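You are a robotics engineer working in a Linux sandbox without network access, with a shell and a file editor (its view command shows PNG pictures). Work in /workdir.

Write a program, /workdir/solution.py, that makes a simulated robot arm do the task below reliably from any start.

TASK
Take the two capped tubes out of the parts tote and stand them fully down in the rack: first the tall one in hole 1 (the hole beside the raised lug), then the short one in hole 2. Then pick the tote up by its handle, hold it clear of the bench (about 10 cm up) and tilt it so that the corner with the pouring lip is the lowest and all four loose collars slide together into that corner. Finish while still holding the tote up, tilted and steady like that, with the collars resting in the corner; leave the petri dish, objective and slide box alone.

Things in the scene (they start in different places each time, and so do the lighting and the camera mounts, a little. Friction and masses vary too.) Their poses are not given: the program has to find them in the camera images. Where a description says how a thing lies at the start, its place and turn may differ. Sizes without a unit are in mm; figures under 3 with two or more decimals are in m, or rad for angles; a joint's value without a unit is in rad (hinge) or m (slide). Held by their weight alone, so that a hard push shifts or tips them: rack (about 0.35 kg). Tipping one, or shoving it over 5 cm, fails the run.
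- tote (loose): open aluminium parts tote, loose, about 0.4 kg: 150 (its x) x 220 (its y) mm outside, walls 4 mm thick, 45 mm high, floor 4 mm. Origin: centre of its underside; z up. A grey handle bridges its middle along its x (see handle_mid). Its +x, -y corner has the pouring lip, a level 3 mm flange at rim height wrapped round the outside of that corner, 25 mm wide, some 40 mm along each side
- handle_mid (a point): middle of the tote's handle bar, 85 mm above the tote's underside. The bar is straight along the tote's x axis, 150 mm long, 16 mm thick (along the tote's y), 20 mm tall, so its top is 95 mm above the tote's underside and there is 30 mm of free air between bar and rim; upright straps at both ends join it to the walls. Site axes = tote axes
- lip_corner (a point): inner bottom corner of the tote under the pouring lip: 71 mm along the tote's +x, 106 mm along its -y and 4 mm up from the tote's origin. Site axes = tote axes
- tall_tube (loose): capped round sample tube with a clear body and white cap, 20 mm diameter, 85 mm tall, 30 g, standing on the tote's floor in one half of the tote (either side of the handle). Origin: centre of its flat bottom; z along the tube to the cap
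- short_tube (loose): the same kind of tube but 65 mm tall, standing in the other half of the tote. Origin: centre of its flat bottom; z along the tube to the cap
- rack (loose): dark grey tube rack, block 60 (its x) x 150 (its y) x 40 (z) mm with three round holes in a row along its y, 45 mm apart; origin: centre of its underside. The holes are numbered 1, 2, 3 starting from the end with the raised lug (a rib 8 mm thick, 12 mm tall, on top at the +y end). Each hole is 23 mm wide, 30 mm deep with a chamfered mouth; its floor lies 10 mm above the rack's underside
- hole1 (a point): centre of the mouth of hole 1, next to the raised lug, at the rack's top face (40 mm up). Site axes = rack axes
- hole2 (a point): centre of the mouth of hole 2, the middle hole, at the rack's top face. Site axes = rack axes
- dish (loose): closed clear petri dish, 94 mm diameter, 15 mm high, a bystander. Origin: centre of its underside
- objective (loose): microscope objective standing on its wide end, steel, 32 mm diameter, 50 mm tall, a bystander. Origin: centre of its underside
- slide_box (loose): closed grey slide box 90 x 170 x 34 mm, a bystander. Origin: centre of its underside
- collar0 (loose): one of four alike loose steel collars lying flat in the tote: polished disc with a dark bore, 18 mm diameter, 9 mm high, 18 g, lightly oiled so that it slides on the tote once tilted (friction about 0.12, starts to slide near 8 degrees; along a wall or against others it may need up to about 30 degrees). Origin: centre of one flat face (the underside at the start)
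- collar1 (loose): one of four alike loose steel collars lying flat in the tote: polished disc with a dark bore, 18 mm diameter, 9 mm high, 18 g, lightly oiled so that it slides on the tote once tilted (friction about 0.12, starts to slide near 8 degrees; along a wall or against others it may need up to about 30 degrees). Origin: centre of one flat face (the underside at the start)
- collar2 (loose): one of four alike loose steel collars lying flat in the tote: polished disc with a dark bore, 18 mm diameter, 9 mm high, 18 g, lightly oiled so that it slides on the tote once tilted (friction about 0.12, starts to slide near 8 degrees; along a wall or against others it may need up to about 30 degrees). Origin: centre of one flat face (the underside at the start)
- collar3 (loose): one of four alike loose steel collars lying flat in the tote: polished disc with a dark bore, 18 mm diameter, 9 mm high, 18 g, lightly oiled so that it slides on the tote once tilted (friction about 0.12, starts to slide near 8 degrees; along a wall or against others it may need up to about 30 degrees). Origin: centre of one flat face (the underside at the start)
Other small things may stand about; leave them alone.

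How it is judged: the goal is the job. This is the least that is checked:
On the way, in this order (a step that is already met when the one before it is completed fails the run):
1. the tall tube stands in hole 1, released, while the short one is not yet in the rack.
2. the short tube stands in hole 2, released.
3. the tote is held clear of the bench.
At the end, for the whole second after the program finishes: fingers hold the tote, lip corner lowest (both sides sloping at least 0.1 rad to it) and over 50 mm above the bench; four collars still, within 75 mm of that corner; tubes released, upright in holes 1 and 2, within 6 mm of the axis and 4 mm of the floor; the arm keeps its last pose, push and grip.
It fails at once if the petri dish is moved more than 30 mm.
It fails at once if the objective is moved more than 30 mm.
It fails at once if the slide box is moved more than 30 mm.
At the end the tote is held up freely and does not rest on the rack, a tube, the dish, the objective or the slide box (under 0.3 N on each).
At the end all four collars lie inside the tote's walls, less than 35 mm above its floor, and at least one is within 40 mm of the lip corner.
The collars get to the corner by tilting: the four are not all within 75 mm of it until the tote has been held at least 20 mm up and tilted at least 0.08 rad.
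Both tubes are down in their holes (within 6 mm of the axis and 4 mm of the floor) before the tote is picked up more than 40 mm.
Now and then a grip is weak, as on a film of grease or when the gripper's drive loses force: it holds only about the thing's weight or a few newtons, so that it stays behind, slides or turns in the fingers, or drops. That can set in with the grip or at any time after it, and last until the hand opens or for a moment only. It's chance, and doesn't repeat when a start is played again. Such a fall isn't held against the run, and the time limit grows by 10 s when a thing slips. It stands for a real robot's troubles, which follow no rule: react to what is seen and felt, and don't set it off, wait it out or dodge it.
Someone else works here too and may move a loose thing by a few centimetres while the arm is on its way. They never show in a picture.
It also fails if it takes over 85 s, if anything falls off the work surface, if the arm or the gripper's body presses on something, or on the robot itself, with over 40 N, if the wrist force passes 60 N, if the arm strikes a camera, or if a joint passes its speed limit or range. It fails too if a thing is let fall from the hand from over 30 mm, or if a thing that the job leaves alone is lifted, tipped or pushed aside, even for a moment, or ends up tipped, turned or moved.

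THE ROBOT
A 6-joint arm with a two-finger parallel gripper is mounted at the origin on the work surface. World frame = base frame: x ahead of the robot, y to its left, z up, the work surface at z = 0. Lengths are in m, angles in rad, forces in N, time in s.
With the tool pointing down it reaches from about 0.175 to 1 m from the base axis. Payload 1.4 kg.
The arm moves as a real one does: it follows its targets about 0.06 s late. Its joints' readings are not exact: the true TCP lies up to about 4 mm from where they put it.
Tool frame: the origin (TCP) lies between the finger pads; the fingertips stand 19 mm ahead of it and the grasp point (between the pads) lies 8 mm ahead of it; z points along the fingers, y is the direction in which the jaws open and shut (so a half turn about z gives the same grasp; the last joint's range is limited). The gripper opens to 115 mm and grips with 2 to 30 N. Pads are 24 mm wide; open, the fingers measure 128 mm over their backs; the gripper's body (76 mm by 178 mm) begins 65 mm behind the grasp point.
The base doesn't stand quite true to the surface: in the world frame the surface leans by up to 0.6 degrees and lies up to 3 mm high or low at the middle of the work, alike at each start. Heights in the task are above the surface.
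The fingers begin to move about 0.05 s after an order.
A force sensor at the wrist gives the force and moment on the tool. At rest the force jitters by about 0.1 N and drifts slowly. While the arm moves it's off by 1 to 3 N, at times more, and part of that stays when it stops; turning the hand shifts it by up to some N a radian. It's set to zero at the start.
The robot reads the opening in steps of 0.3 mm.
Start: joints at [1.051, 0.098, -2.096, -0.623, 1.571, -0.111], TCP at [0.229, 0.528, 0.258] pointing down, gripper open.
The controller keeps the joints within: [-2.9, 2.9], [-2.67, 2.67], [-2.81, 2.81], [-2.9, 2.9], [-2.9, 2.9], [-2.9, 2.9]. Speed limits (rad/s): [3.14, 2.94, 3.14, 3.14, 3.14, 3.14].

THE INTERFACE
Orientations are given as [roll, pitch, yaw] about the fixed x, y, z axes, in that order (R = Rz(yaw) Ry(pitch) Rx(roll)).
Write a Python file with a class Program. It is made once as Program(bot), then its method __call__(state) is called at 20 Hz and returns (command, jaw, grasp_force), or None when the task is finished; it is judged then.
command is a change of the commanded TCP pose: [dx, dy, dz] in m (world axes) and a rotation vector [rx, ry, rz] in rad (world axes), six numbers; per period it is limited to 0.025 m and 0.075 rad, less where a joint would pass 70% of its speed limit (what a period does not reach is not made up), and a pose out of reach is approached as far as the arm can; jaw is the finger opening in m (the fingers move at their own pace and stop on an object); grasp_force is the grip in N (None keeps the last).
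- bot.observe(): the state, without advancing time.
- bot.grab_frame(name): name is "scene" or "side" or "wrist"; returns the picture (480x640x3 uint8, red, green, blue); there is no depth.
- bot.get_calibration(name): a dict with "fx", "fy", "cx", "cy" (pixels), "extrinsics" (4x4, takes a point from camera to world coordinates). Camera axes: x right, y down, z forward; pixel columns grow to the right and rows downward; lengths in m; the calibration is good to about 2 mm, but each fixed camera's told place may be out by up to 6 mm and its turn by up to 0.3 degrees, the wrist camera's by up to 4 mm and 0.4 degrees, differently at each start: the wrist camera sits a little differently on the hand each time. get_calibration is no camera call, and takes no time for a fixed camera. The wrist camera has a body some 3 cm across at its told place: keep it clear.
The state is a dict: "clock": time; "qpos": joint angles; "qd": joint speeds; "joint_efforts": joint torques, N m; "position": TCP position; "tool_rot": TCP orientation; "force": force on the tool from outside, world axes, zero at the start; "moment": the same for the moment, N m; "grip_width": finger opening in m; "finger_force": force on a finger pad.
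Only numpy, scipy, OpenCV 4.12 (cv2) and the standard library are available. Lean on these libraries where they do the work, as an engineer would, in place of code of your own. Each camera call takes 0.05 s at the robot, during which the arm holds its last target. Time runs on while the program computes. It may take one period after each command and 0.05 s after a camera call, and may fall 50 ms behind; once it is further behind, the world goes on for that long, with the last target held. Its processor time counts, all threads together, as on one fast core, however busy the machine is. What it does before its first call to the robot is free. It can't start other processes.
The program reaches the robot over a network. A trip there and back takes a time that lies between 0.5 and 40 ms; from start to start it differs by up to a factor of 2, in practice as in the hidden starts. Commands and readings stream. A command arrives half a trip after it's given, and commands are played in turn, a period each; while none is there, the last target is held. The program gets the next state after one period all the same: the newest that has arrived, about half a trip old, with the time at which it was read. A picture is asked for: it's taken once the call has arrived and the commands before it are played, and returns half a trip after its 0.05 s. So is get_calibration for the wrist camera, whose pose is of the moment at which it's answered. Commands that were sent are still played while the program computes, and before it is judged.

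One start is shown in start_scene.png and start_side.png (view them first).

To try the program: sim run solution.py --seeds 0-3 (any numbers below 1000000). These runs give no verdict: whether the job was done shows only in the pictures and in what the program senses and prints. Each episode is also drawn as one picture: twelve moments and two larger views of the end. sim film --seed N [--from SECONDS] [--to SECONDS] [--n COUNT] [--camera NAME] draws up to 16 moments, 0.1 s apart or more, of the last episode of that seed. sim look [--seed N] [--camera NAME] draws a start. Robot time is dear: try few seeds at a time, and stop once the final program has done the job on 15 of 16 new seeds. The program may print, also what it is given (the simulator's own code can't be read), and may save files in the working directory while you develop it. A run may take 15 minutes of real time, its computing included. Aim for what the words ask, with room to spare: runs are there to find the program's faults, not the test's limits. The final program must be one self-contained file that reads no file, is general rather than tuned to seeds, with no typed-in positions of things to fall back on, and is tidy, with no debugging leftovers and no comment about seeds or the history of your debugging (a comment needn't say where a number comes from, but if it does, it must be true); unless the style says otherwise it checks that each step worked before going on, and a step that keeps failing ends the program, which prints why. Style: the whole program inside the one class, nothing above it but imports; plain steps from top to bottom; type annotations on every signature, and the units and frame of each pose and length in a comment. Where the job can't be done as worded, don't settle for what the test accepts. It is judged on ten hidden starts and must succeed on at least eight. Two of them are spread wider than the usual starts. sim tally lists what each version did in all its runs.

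View /workdir/start_scene.png

View /workdir/start_side.png

```bash
cd /workdir; ls -la; sim --help; sim run --help; sim look --help; sim film --help; nproc; python3 -c "import cv2, scipy, numpy; print(cv2.__version__, scipy.__version__, numpy.__version__)"
```

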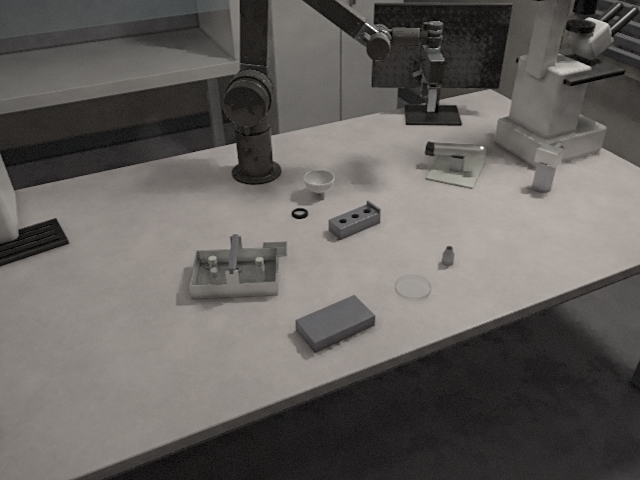

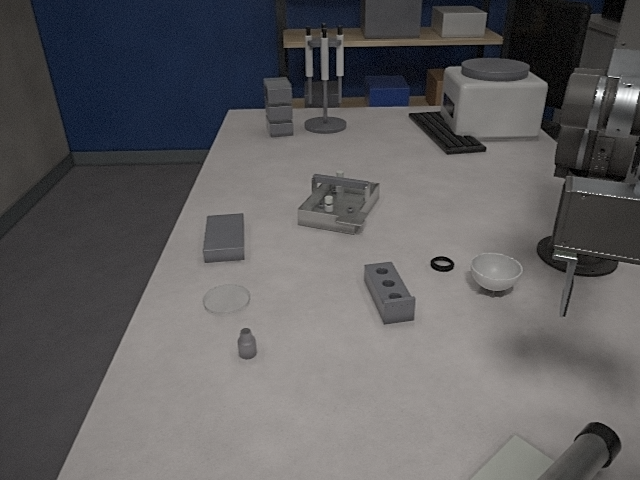

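```text
total 792
drwxr-xr-x  3 agent agent   4096 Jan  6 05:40 .
drwxr-xr-x 23 root  root    4096 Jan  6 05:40 ..
drwxr-xr-x  2 agent agent   4096 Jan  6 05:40 pics
-rw-r--r--  1 agent agent 384598 Jan  1  1970 start_scene.png
-rw-r--r--  1 agent agent 410291 Jan  1  1970 start_side.png
usage: sim [-h] {run,look,film,tally} ...

positional arguments:
  {run,look,film,tally}

options:
  -h, --help            show this help message and exit
usage: sim run [-h] [--seeds SEEDS] [--film] program

positional arguments:
  program

options:
  -h, --help     show this help message and exit
  --seeds SEEDS
  --film
usage: sim look [-h] [--seed SEED] [--camera CAMERA]

options:
  -h, --help       show this help message and exit
  --seed SEED
  --camera CAMERA
usage: sim film [-h] [--seed SEED] [--from START] [--to STOP] [--n N]
                [--camera CAMERA]

options:
  -h, --help       show this help message and exit
  --seed SEED
  --from START
  --to STOP
  --n N
  --camera CAMERA
4
4.12.0 1.16.1 2.3.5
```

```bash
cd /workdir; for s in 0 1 2 3 4 5; do sim look --seed $s; done; sim look --seed 0 --camera wrist; ls pics; sim tally
```

```text
picture: /workdir/pics/look_1.png
picture: /workdir/pics/look_2.png
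picture: /workdir/pics/look_3.png
picture: /workdir/pics/look_4.png
picture: /workdir/pics/look_5.png
picture: /workdir/pics/look_6.png
picture: /workdir/pics/look_7.png
look_1.png
look_2.png
look_3.png
look_4.png
look_5.png
look_6.png
look_7.png
no runs yet
```

```bash
cd /workdir; python3 -c "
import cv2,numpy as np
im=[cv2.imread(f'pics/look_{i}.png') for i in range(1,8)]
print([i.shape for i in im])
cv2.imwrite('m.png',np.vstack([np.hstack(im[0:3]),np.hstack(im[3:6])]))"
```

View /workdir/m.png

View /workdir/pics/look_7.png

```text
[(480, 640, 3), (480, 640, 3), (480, 640, 3), (480, 640, 3), (480, 640, 3), (480, 640, 3), (480, 640, 3)]
```

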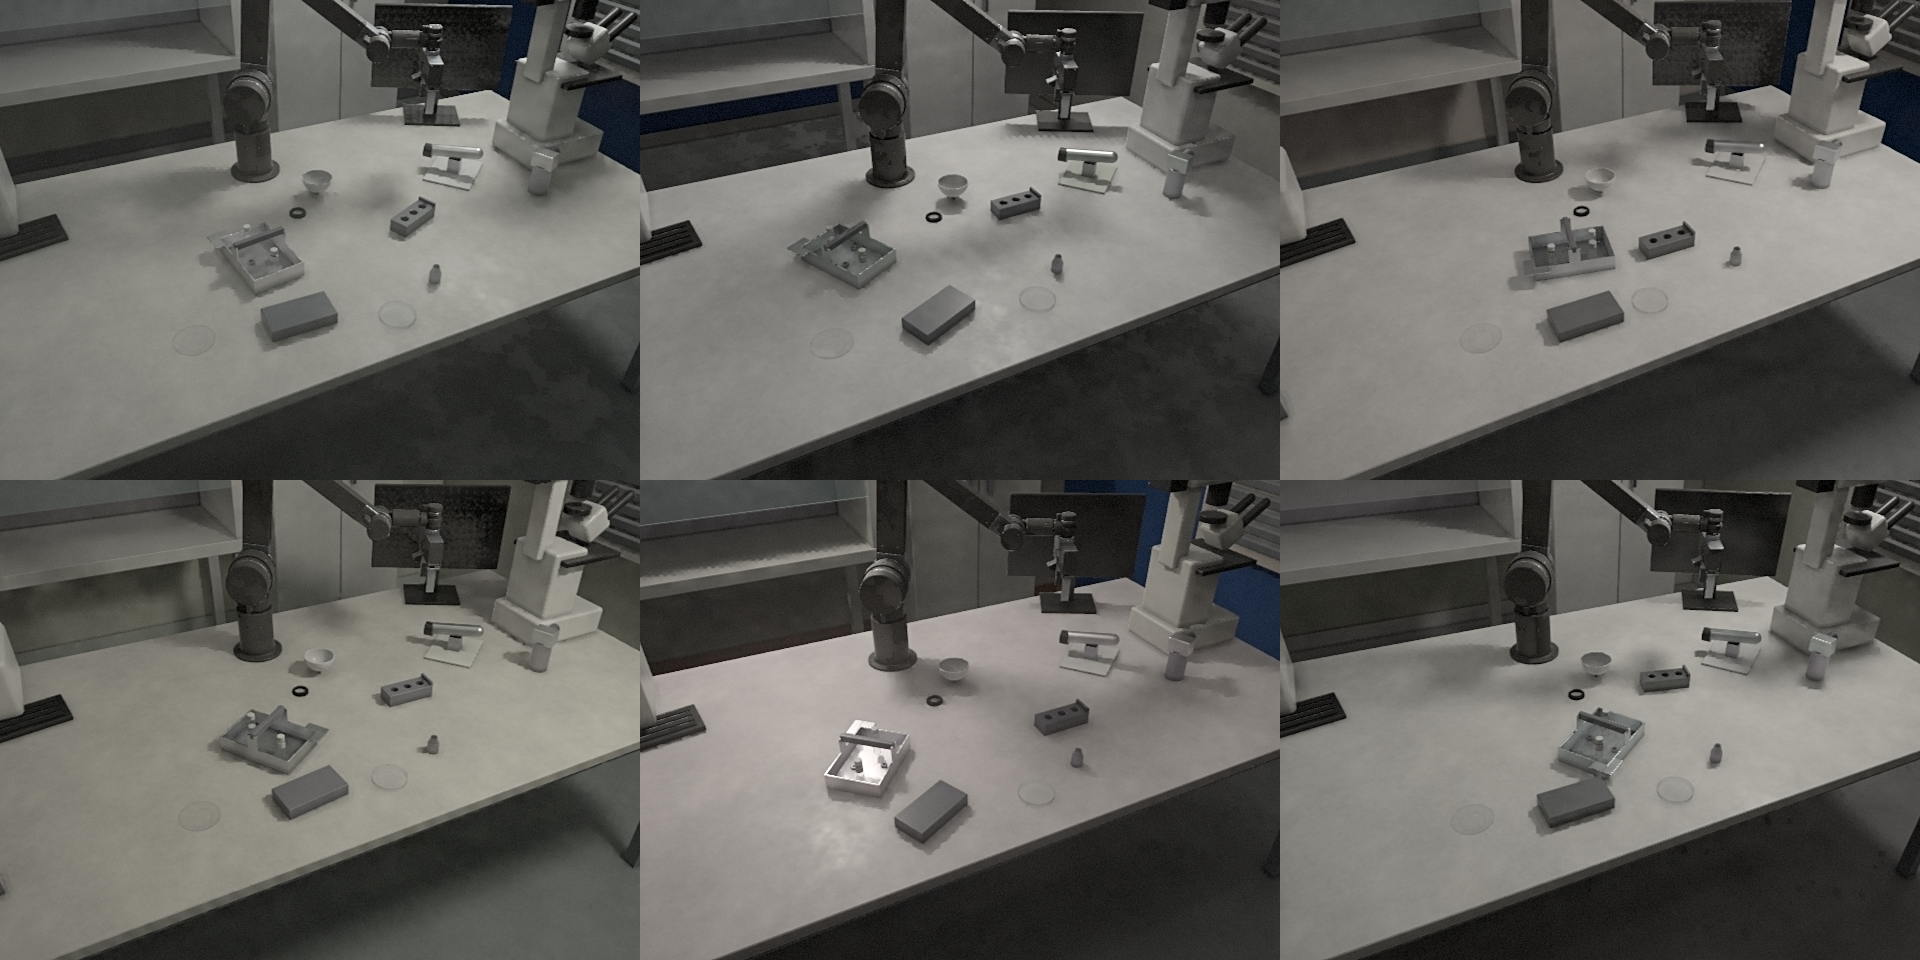

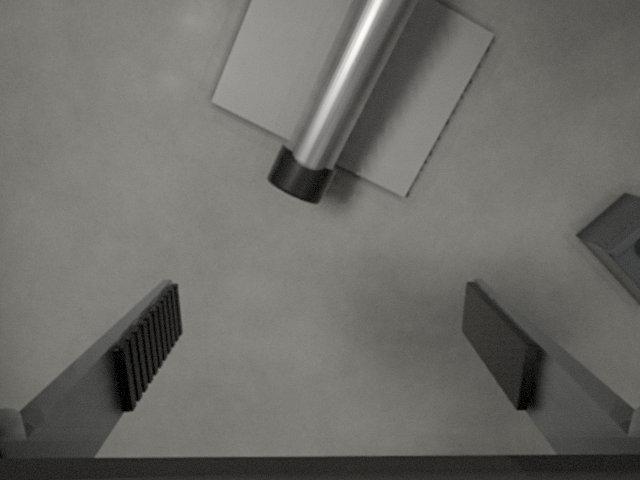

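```bash
cd /workdir; mkdir -p d; cat > probe.py <<'E'
import numpy as np, cv2, pickle, time
from scipy.spatial.transform import Rotation as Ro
class Program:
    def __init__(s,bot):
        s.bot=bot; s.g=s.run(); s.rec=[]
    def __call__(s,st):
        s.st=st
        return next(s.g,None)
    def snap(s,n):
        im=s.bot.grab_frame(n); c=s.bot.get_calibration(n); st=s.bot.observe()
        s.rec.append((n,im,c,st))
    def go(s,p,R,v=0.4):
        p0,R0=s.p,s.R; rv=(R*R0.inv()).as_rotvec()
        T=max(1.5*np.linalg.norm(p-p0)/v,1.5*np.linalg.norm(rv)/1.2,.2); n=int(T/.05)+1
        for i in range(1,n+1):
            u=i/n;u=u*u*(3-2*u)
            pn=p0+u*(p-p0);Rn=Ro.from_rotvec(rv*u)*R0
            c=np.r_[pn-s.p,(Rn*s.R.inv()).as_rotvec()]; s.p,s.R=pn,Rn
            yield c,0.115,10
        for i in range(6):
            yield np.zeros(6),0.115,10
        print(np.round(s.st['position']-s.p,4),np.round(s.st['qpos'],3),np.round(s.st['force'],2),s.st['clock'])
    def run(s):
        st=s.st; print(st)
        s.p=np.array(st['position']); s.R=Ro.from_euler('xyz',st['tool_rot'])
        for n in ['scene','side','wrist']: s.snap(n); print(n,s.rec[-1][2])
        E=np.array(s.rec[-1][2]['extrinsics']);T=np.eye(4);T[:3,:3]=s.R.as_matrix();T[:3,3]=s.p
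        print(np.round(np.linalg.inv(T)@E,4)); print(np.round(T,3))
        R=s.R
        for p in [[.36,.25,.3],[.36,.05,.3],[.4,-.15,.3]]:
            yield from s.go(np.array(p),R); s.snap('wrist')
        pickle.dump(s.rec,open(f'/workdir/d/p{int(time.time()*10)}.pkl','wb'))
E
sim run probe.py --seeds 0; ls d
```

```text
seed 0: ran (5.58 s)
  peaks (forces smoothed over 0.04 s; joint_speed as a share of its limit): {'wrist_N': 1.27, 'joint_speed': 0.31}
  printed:
    {'clock': 0.0, 'qpos': array([ 1.0505777 ,  0.09790491, -2.09711799, -0.62241444,  1.57080001,
           -0.11145565]), 'qd': array([ 0.00162799, -0.00118863, -0.00375988, -0.00191778, -0.00259416,
           -0.00028825]), 'joint_efforts': array([ 3.97760522e-02, -2.09678696e+01,  1.41288915e+01, -2.29090145e+00,
           -2.57477910e-03,  6.45193410e-03]), 'position': array([0.22822595, 0.5269979 , 0.25670514]), 'tool_rot': array([-3.14138744e+00,  1.80047675e-03,  1.16203352e+00]), 'force': array([0., 0., 0.]), 'moment': array([-4.26964389e-05, -6.00752536e-04,  3.63401457e-04]), 'finger_force': 0.0, 'grip_width': 0.11520399999999999}
    scene {'fx': 588.1059389023466, 'fy': 588.1059389023466, 'cx': 324.98281904109217, 'cy': 241.71713919684322, 'extrinsics': array([[ 4.25323772e-01,  5.39520503e-01, -7.26648000e-01,
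             1.72733087e+00],
           [ 9.05041142e-01, -2.53130825e-01,  3.41797187e-01,
            -5.39459657e-01],
           [ 4.69582881e-04, -8.03020804e-01, -5.95950810e-01,
             1.03712084e+00],
           [ 0.00000000e+00,  0.00000000e+00,  0.00000000e+00,
             1.00000000e+00]])}
    side {'fx': 536.1356716387633, 'fy': 536.1356716387633, 'cx': 327.0412767681609, 'cy': 233.3587515198244, 'extrinsics': array([[-0.99967014, -0.0058541 , -0.02500679,  0.60100832],
           [ 0.01918328,  0.47720414, -0.87858307,  1.00144158],
           [ 0.01707666, -0.87877297, -0.47693443,  0.62359204],
           [ 0.        ,  0.        ,  0.        ,  1.        ]])}
    wrist {'fx': 397.97462872453184, 'fy': 397.97462872453184, 'cx': 318.9276388339449, 'cy': 229.13509095349406, 'extrinsics': array([[ 0.91766145, -0.38262044, -0.10723365,  0.25760493],
           [-0.3973617 , -0.88433519, -0.24506113,  0.5932236 ],
           [-0.00106509,  0.2674937 , -0.96355902,  0.38609211],
           [ 0.        ,  0.        ,  0.        ,  1.        ]])}
    [[ 1.000e-04 -9.640e-01 -2.658e-01  7.220e-02]
     [ 1.000e+00  3.000e-04 -8.000e-04  6.000e-04]
     [ 9.000e-04 -2.658e-01  9.640e-01 -1.295e-01]
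     [ 0.000e+00  0.000e+00  0.000e+00  1.000e+00]]
    [[ 0.397  0.918 -0.001  0.228]
     [ 0.918 -0.397 -0.002  0.527]
     [-0.002 -0.    -1.     0.257]
     [ 0.     0.     0.     1.   ]]
    [-0.0002  0.0006  0.0003] [ 0.462 -0.309 -2.341 -0.461  1.571 -0.7  ] [ 0.02  0.22 -0.08] 1.7417
    [0.0002 0.0013 0.0006] [-0.035 -0.548 -2.474 -0.354  1.571 -1.199] [ 0.09  0.16 -0.04] 2.95
    [0.0002 0.0016 0.0014] [-0.506 -0.345 -2.363 -0.448  1.571 -1.669] [-0.03 -0.13 -0.02] 4.1583
seed 0 drawn, picture: /workdir/pics/film_1_0.png
1 run
p17992140621.pkl
```

```bash
cd /workdir; python3 -c "
import cv2,numpy as np,pickle,glob
r=pickle.load(open(glob.glob('d/p*')[0],'rb'))
im=[x[1][...,::-1] for x in r]
cv2.imwrite('m.png',np.vstack([np.hstack([im[1],im[3]]),np.hstack(im[4:6])]))"
```

View /workdir/m.png

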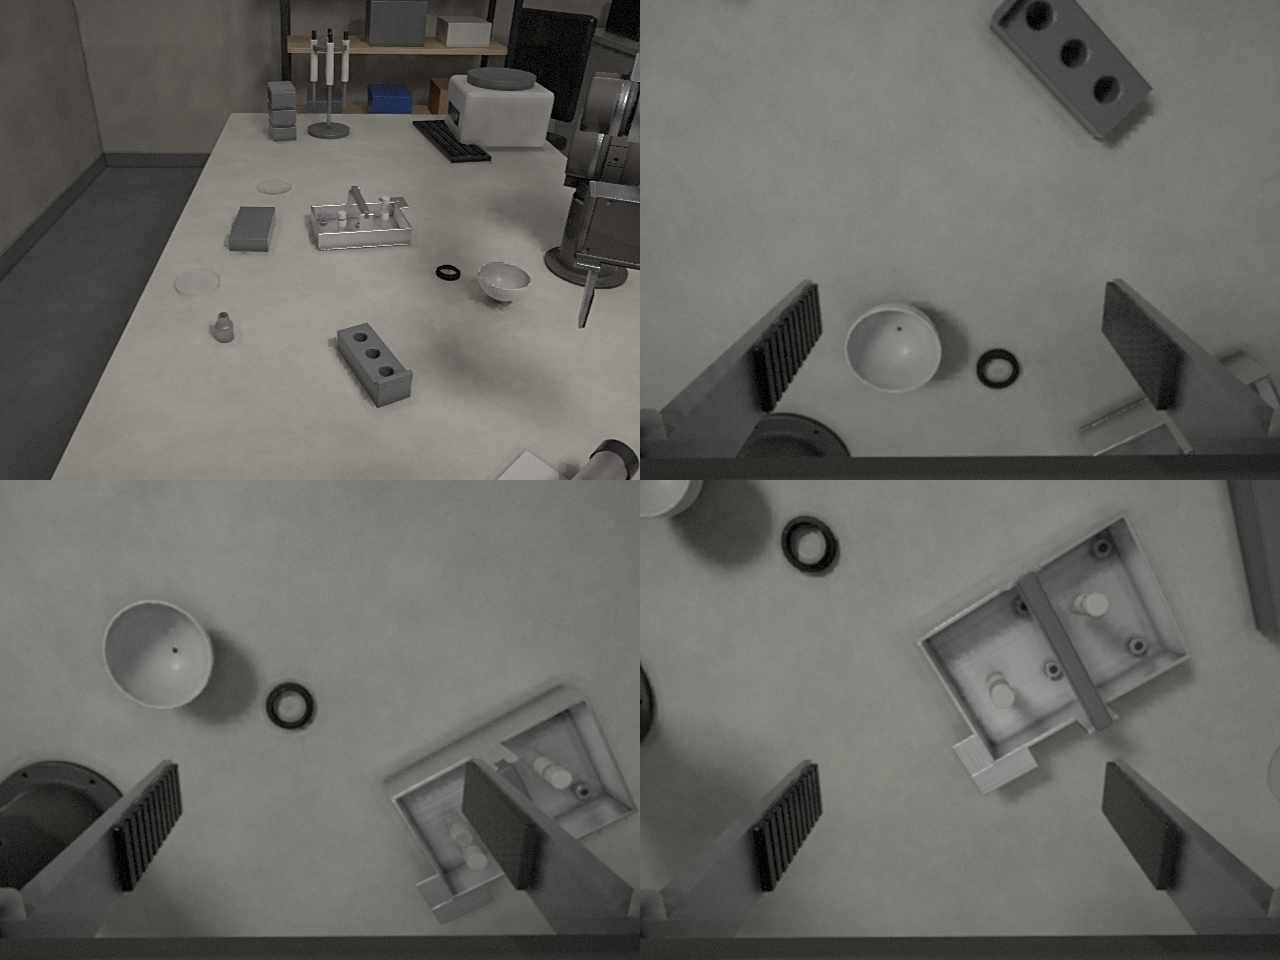

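```bash
cd /workdir; cat > stills.py <<'E'
import numpy as np, pickle, glob
from scipy.spatial.transform import Rotation as Ro
class Program:
    def __init__(s,bot): s.bot=bot
    def __call__(s,st):
        rec=[]
        for n in ['scene','side','wrist']:
            im=s.bot.grab_frame(n); c=s.bot.get_calibration(n); st=s.bot.observe(); rec.append((n,im,c,st))
        T=np.eye(4);T[:3,:3]=Ro.from_euler('xyz',st['tool_rot']).as_matrix();T[:3,3]=st['position']
        M=np.linalg.inv(T)@c['extrinsics']
        print(np.round(M[:3,3]*1000,1),np.round(Ro.from_matrix(M[:3,:3]).as_euler('xyz',degrees=True),2),round(c['fx'],1),round(c['cx'],1),round(c['cy'],1))
        import hashlib,time
        pickle.dump(rec,open(f'/workdir/d/s{time.time():.3f}.pkl','wb'))
E
sim run stills.py --seeds 0-15 | grep -v -e peaks -e printed -e drawn; ls d;  python3 -c "
import cv2,numpy as np,pickle,glob
R=[pickle.load(open(f,'rb')) for f in sorted(glob.glob('d/s*'))]
im=[r[1][1][100:440,100:580,::-1] for r in R]
cv2.imwrite('m.png',np.vstack([np.hstack(im[i:i+4]) for i in range(0,16,4)]))
im=[r[2][1][250:480,:,::-1] for r in R]
cv2.imwrite('m2.png',np.vstack([np.hstack(im[i:i+2]) for i in range(0,8,2)]))"
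```

View /workdir/m.png

View /workdir/m2.png

```text
seed 0: ran (1.55 s)
    [  72.2    0.6 -129.6] [-1.541e+01 -5.000e-02  8.999e+01] 398.0 318.9 229.1
seed 1: ran (1.58 s)
    [  72.2    0.6 -129.6] [-1.541e+01 -5.000e-02  8.999e+01] 398.0 318.9 229.1
seed 2: ran (1.56 s)
    [  72.2    0.6 -129.5] [-1.541e+01 -5.000e-02  8.999e+01] 398.0 318.9 229.1
seed 3: ran (1.56 s)
    [  72.2    0.6 -129.5] [-1.541e+01 -5.000e-02  8.999e+01] 398.0 318.9 229.1
seed 4: ran (1.52 s)
    [  72.2    0.6 -129.5] [-1.541e+01 -5.000e-02  8.999e+01] 398.0 318.9 229.1
seed 5: ran (1.58 s)
    [  72.2    0.6 -129.6] [-1.541e+01 -5.000e-02  8.999e+01] 398.0 318.9 229.1
seed 6: ran (1.55 s)
    [  72.2    0.6 -129.6] [-1.541e+01 -5.000e-02  8.999e+01] 398.0 318.9 229.1
seed 7: ran (1.57 s)
    [  72.2    0.6 -129.6] [-1.541e+01 -5.000e-02  8.999e+01] 398.0 318.9 229.1
seed 8: ran (1.53 s)
    [  72.2    0.6 -129.5] [-1.541e+01 -5.000e-02  8.999e+01] 398.0 318.9 229.1
seed 9: ran (1.57 s)
    [  72.2    0.6 -129.5] [-1.541e+01 -5.000e-02  8.999e+01] 398.0 318.9 229.1
seed 10: ran (1.57 s)
    [  72.2    0.6 -129.6] [-1.541e+01 -5.000e-02  8.999e+01] 398.0 318.9 229.1
seed 11: ran (1.53 s)
    [  72.2    0.6 -129.5] [-1.541e+01 -5.000e-02  8.999e+01] 398.0 318.9 229.1
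seed 12: ran (1.55 s)
    [  72.2    0.6 -129.5] [-1.541e+01 -5.000e-02  8.999e+01] 398.0 318.9 229.1
seed 13: ran (1.52 s)
    [  72.2    0.6 -129.5] [-1.541e+01 -5.000e-02  8.999e+01] 398.0 318.9 229.1
seed 14: ran (1.53 s)
    [  72.2    0.6 -129.5] [-1.541e+01 -5.000e-02  8.999e+01] 398.0 318.9 229.1
seed 15: ran (1.55 s)
    [  72.2    0.6 -129.5] [-1.541e+01 -5.000e-02  8.999e+01] 398.0 318.9 229.1
16 run
p17992140621.pkl
s1799214136.163.pkl
s1799214137.278.pkl
s1799214137.330.pkl
s1799214137.422.pkl
s1799214138.991.pkl
s1799214139.874.pkl
s1799214140.714.pkl
s1799214141.180.pkl
s1799214142.453.pkl
s1799214143.294.pkl
s1799214144.439.pkl
s1799214144.863.pkl
s1799214145.875.pkl
s1799214146.450.pkl
s1799214147.386.pkl
s1799214147.699.pkl
```

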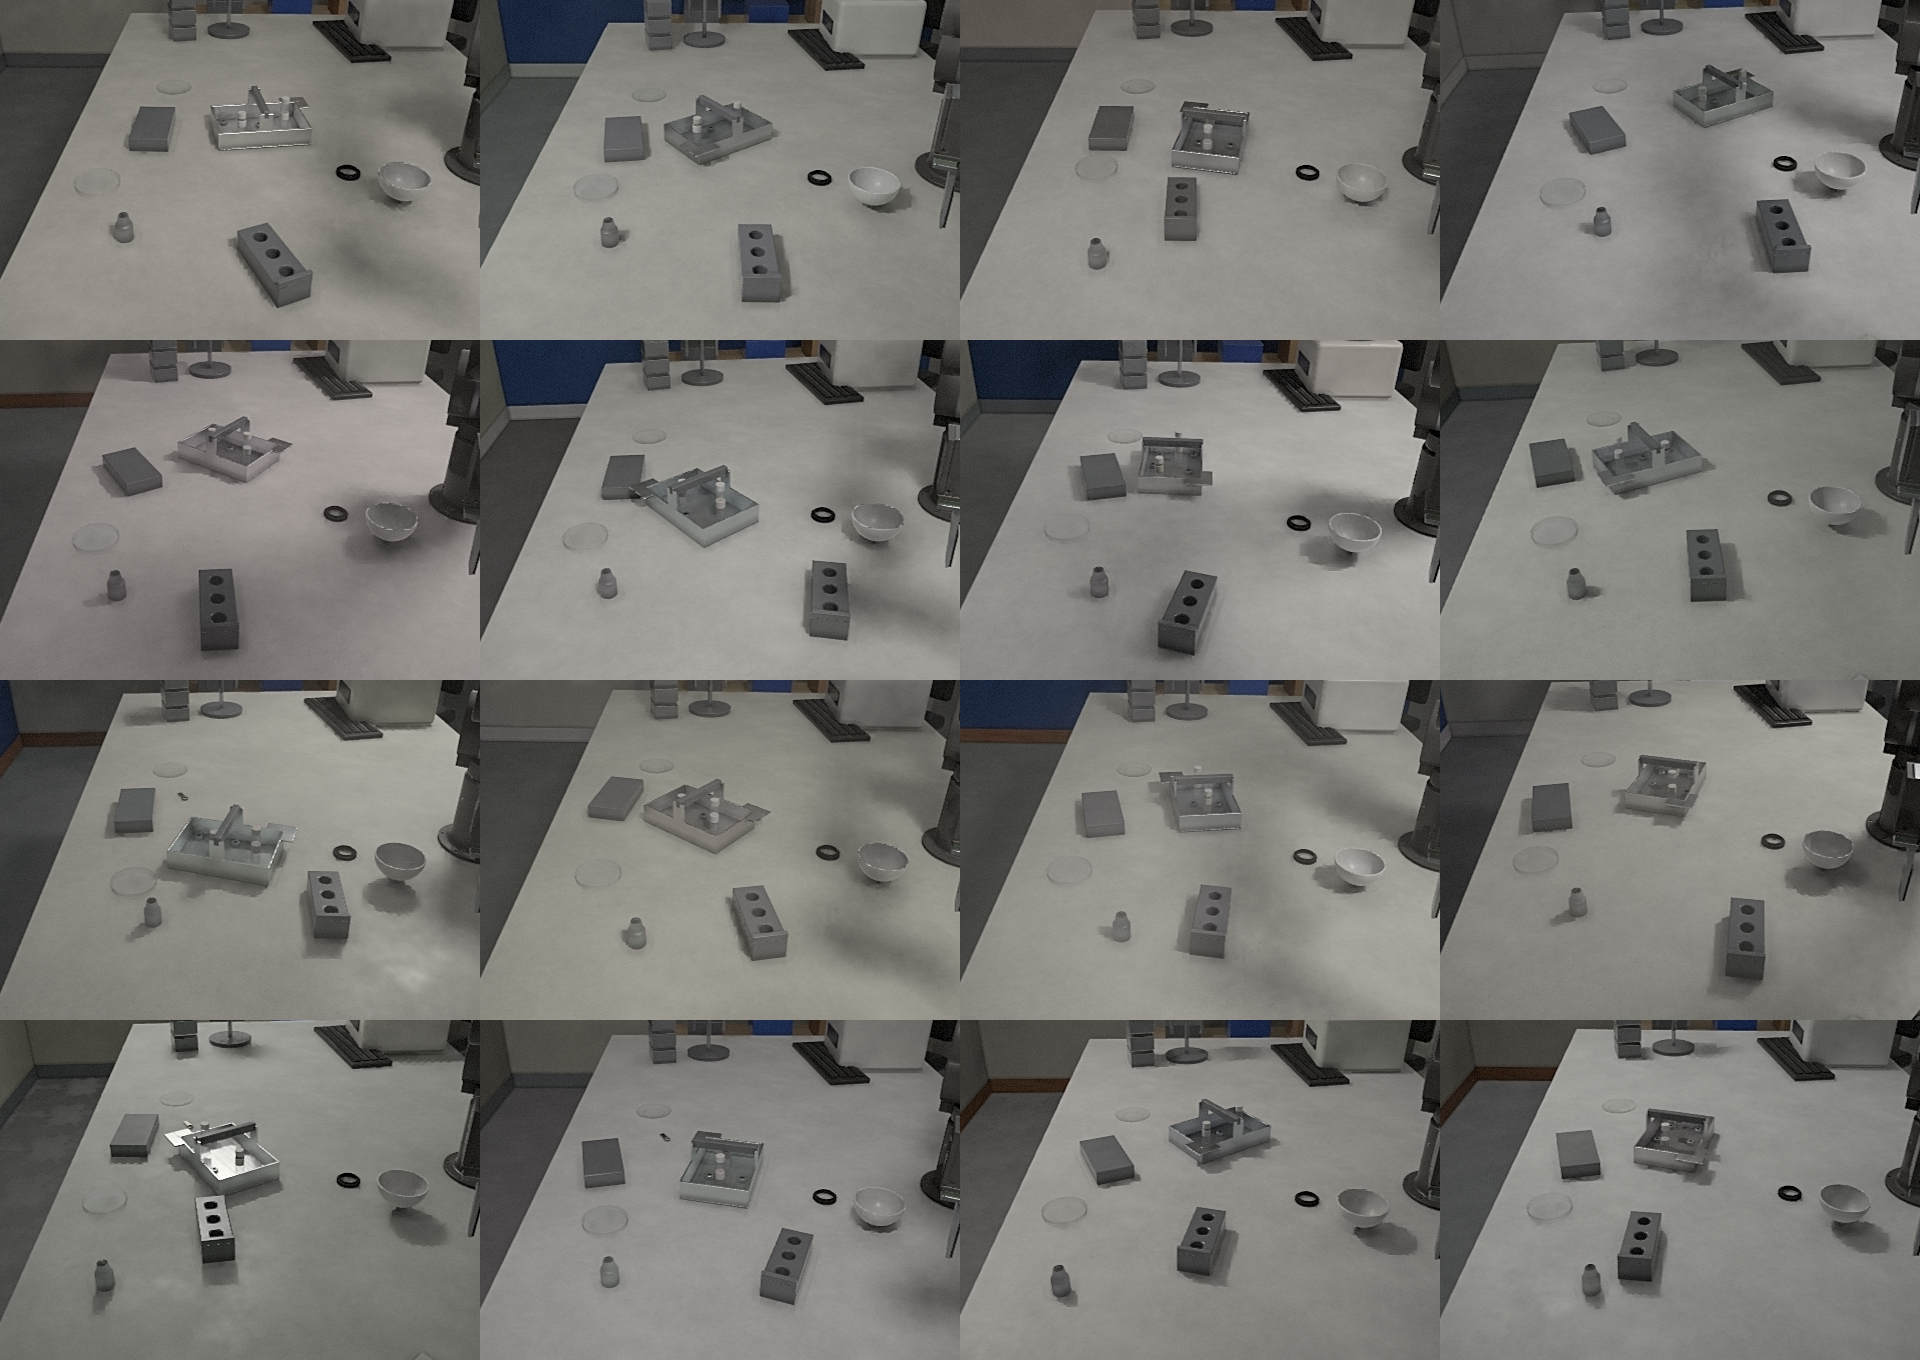

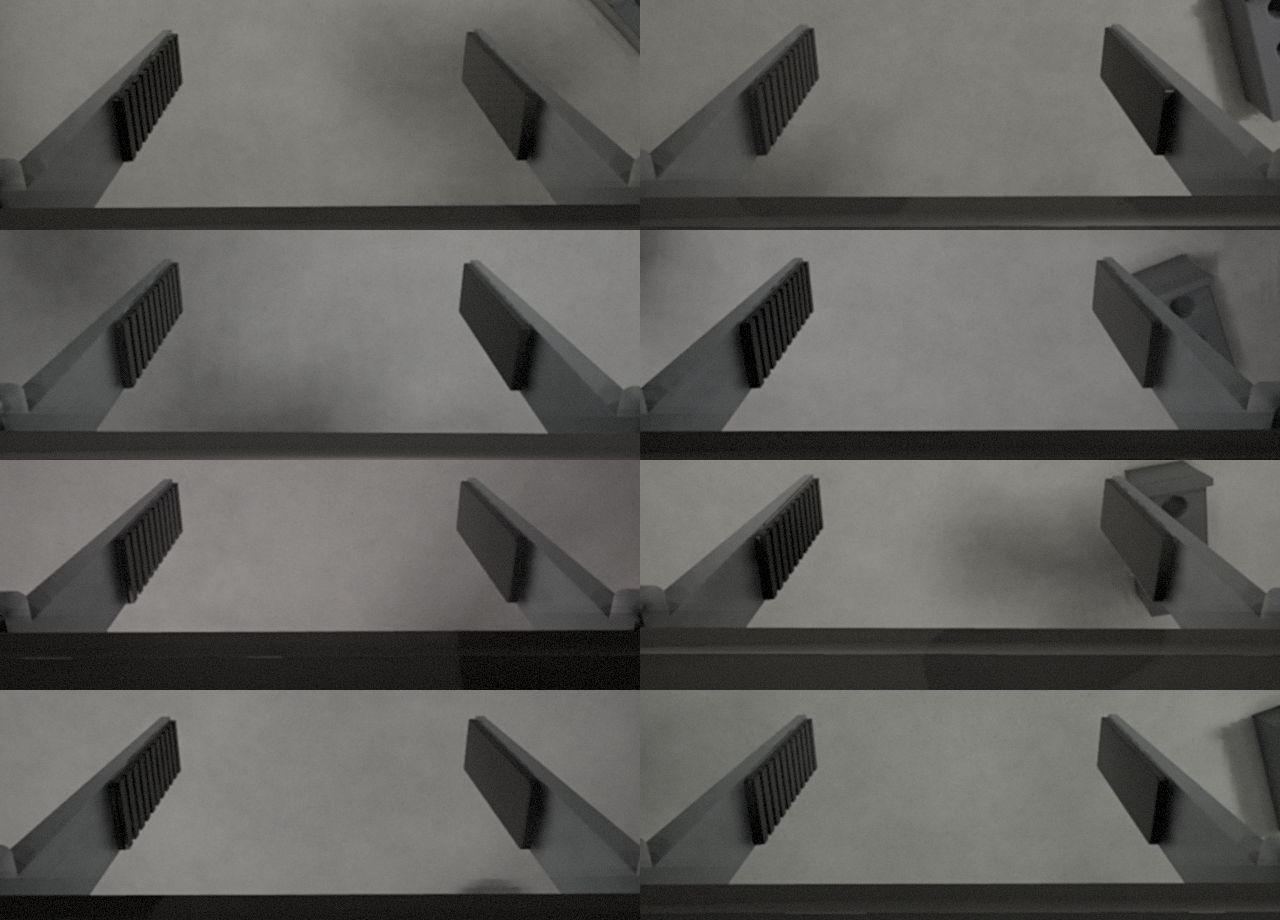

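```bash
cd /workdir; cat > v1.py <<'E'
import numpy as np, cv2, pickle, glob, time
from scipy.spatial.transform import Rotation as Ro
def rect(x0,x1,y0,y1,z): 
    c=[(x0,y0,z),(x1,y0,z),(x1,y1,z),(x0,y1,z)]; return [(c[i],c[(i+1)%4]) for i in range(4)]
def circ(x,y,z,r,n=16):
    a=np.linspace(0,2*np.pi,n+1); c=[(x+r*np.cos(t),y+r*np.sin(t),z) for t in a]; return list(zip(c[:-1],c[1:]))
def line(*c): return list(zip(c[:-1],c[1:]))
TOTE=np.array(rect(-73,73,-108,108,45)+rect(-75,75,-8,8,95)+rect(-75,75,-110,110,0)+line((35,-110,45),(35,-135,45),(100,-135,45),(100,-70,45),(75,-70,45)))/1000
RACK=np.array(rect(-30,30,-75,75,40)+rect(-30,30,-75,75,0)+circ(0,0,40,13)+circ(0,45,40,13)+circ(0,-45,40,13)+rect(-30,30,67,75,52))/1000
def view(r):
    n,im,c,st=r
    return dict(g=np.log(cv2.cvtColor(im,cv2.COLOR_RGB2GRAY).astype(np.float32)+15),K=np.array([[c['fx'],0,c['cx']],[0,c['fy'],c['cy']],[0,0,1]]),T=np.array(c['extrinsics']),im=im)
def proj(v,P):
    q=(P-v['T'][:3,3])@v['T'][:3,:3]@v['K'].T; return q[...,:2]/q[...,2:]
def field(v,z,o,cell,shape):
    Pm=v['K']@np.linalg.inv(v['T'])[:3]
    H=Pm@np.array([[cell,0,o[0]],[0,cell,o[1]],[0,0,z],[0,0,1]])
    g=cv2.warpPerspective(v['g'],H,shape,flags=cv2.INTER_LINEAR|cv2.WARP_INVERSE_MAP,borderMode=cv2.BORDER_REPLICATE)
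    g=cv2.GaussianBlur(g,(0,0),0.7)
    gx=cv2.Sobel(g,cv2.CV_32F,1,0,scale=1/8);gy=cv2.Sobel(g,cv2.CV_32F,0,1,scale=1/8)
    m=gx*gx+gy*gy+0.025**2
    return cv2.GaussianBlur(np.dstack([(gx*gx-gy*gy)/m,2*gx*gy/m]),(0,0),0.8)
def search(M,vs,o,size,cell,yaws):
    shape=(int(size[0]/cell),int(size[1]/cell)); zs=np.unique(M[:,0,2])
    F=[sum(field(v,z,o,cell,shape) for v in vs)/len(vs) for z in zs]
    r=int(np.linalg.norm(M[...,:2],axis=-1).max()/cell)+2; out=[]
    for y in yaws:
        R=Ro.from_euler('z',y).as_matrix(); S=0; L=0
        for z,f in zip(zs,F):
            t=np.zeros((2*r+1,2*r+1,2),np.float32)
            for a,b in M[M[:,0,2]==z]@R.T:
                th=2*np.arctan2(*(b-a)[1::-1])
                cv2.line(t,tuple(np.round(a[:2]/cell+r).astype(int).tolist()),tuple(np.round(b[:2]/cell+r).astype(int).tolist()),(-np.cos(th),-np.sin(th)))
            S=S+cv2.matchTemplate(f,t,cv2.TM_CCORR); L+=np.linalg.norm(t,axis=2).sum()
        out.append(S/L)
    out=np.array(out); k,j,i=np.unravel_index(out.argmax(),out.shape); b=out.max()
    out[:,max(j-15,0):j+15,max(i-15,0):i+15]=0
    return np.array([o[0]+(i+r)*cell,o[1]+(j+r)*cell,0,yaws[k]]),b,out.max()
def draw(im,v,M,p,col):
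    for a,b in proj(v,M@Ro.from_euler('z',p[3]).as_matrix().T+p[:3]): cv2.line(im,tuple((a*16).astype(int).tolist()),tuple((b*16).astype(int).tolist()),col,1,cv2.LINE_AA,4)
if __name__=='__main__':
    cv2.setNumThreads(1); ims=[]
    for f in sorted(glob.glob('d/s*')):
        r=pickle.load(open(f,'rb')); vs=[view(x) for x in r[:2]]; im=vs[1]['im'].copy(); t=time.time()
        for M in (TOTE,RACK):
            p,b,s=search(M,vs,(0.05,-0.6),(0.95,1.2),0.004,np.arange(0,2*np.pi,np.pi/30)); print(np.round(p,3),round(b,2),round(s,2),end=' | '); draw(im,vs[1],M,p,(255,0,0))
        print(round(time.time()-t,2)); ims.append(im[100:440,100:580,::-1])
    cv2.imwrite('m.png',np.vstack([np.hstack(ims[i:i+4]) for i in range(0,16,4)]))
E
python3 v1.py
```

View /workdir/m.png

```text
[ 0.494 -0.148  0.     4.817] 0.38 0.19 | [0.494 0.336 0.    0.419] 0.33 0.23 | 1.63
[ 0.53  -0.164  0.     2.199] 0.34 0.19 | [0.482 0.312 0.    0.   ] 0.45 0.22 | 1.6
[ 0.514 -0.08   0.     6.074] 0.43 0.2 | [0.594 0.18  0.    0.   ] 0.49 0.26 | 1.76
[ 0.414 -0.272  0.     5.236] 0.39 0.17 | [0.382 0.28  0.    0.   ] 0.52 0.22 | 1.64
[ 0.522 -0.248  0.     3.979] 0.39 0.21 | [0.586 0.32  0.    0.   ] 0.44 0.22 | 1.64
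[ 0.578 -0.008  0.     0.628] 0.42 0.18 | [0.366 0.312 0.    6.074] 0.52 0.27 | 1.58
[ 0.582 -0.212  0.     3.037] 0.49 0.21 | [0.562 0.316 0.    5.969] 0.55 0.27 | 1.58
[ 0.598 -0.132  0.     1.99 ] 0.32 0.23 | [0.498 0.256 0.    0.   ] 0.46 0.22 | 1.64
[0.574 0.028 0.    4.398] 0.3 0.16 | [0.41  0.212 0.    6.178] 0.32 0.23 | 1.59
[ 0.602 -0.076  0.     3.979] 0.37 0.17 | [0.494 0.284 0.    0.105] 0.43 0.2 | 1.58
[ 0.53  -0.188  0.     0.105] 0.38 0.21 | [0.538 0.264 0.    6.074] 0.46 0.23 | 1.56
[ 0.542 -0.232  0.     2.827] 0.39 0.17 | [0.43  0.328 0.    6.074] 0.5 0.26 | 1.64
[ 0.586 -0.056  0.     0.419] 0.37 0.16 | [0.618 0.2   0.    0.105] 0.42 0.23 | 1.55
[ 0.526 -0.06   0.     6.074] 0.44 0.17 | [0.43  0.264 0.    5.969] 0.53 0.25 | 1.67
[ 0.482 -0.26   0.     2.094] 0.35 0.16 | [0.546 0.188 0.    5.969] 0.43 0.19 | 1.59
[ 0.558 -0.184  0.     2.827] 0.42 0.18 | [0.63  0.228 0.    6.178] 0.48 0.22 | 1.59
```

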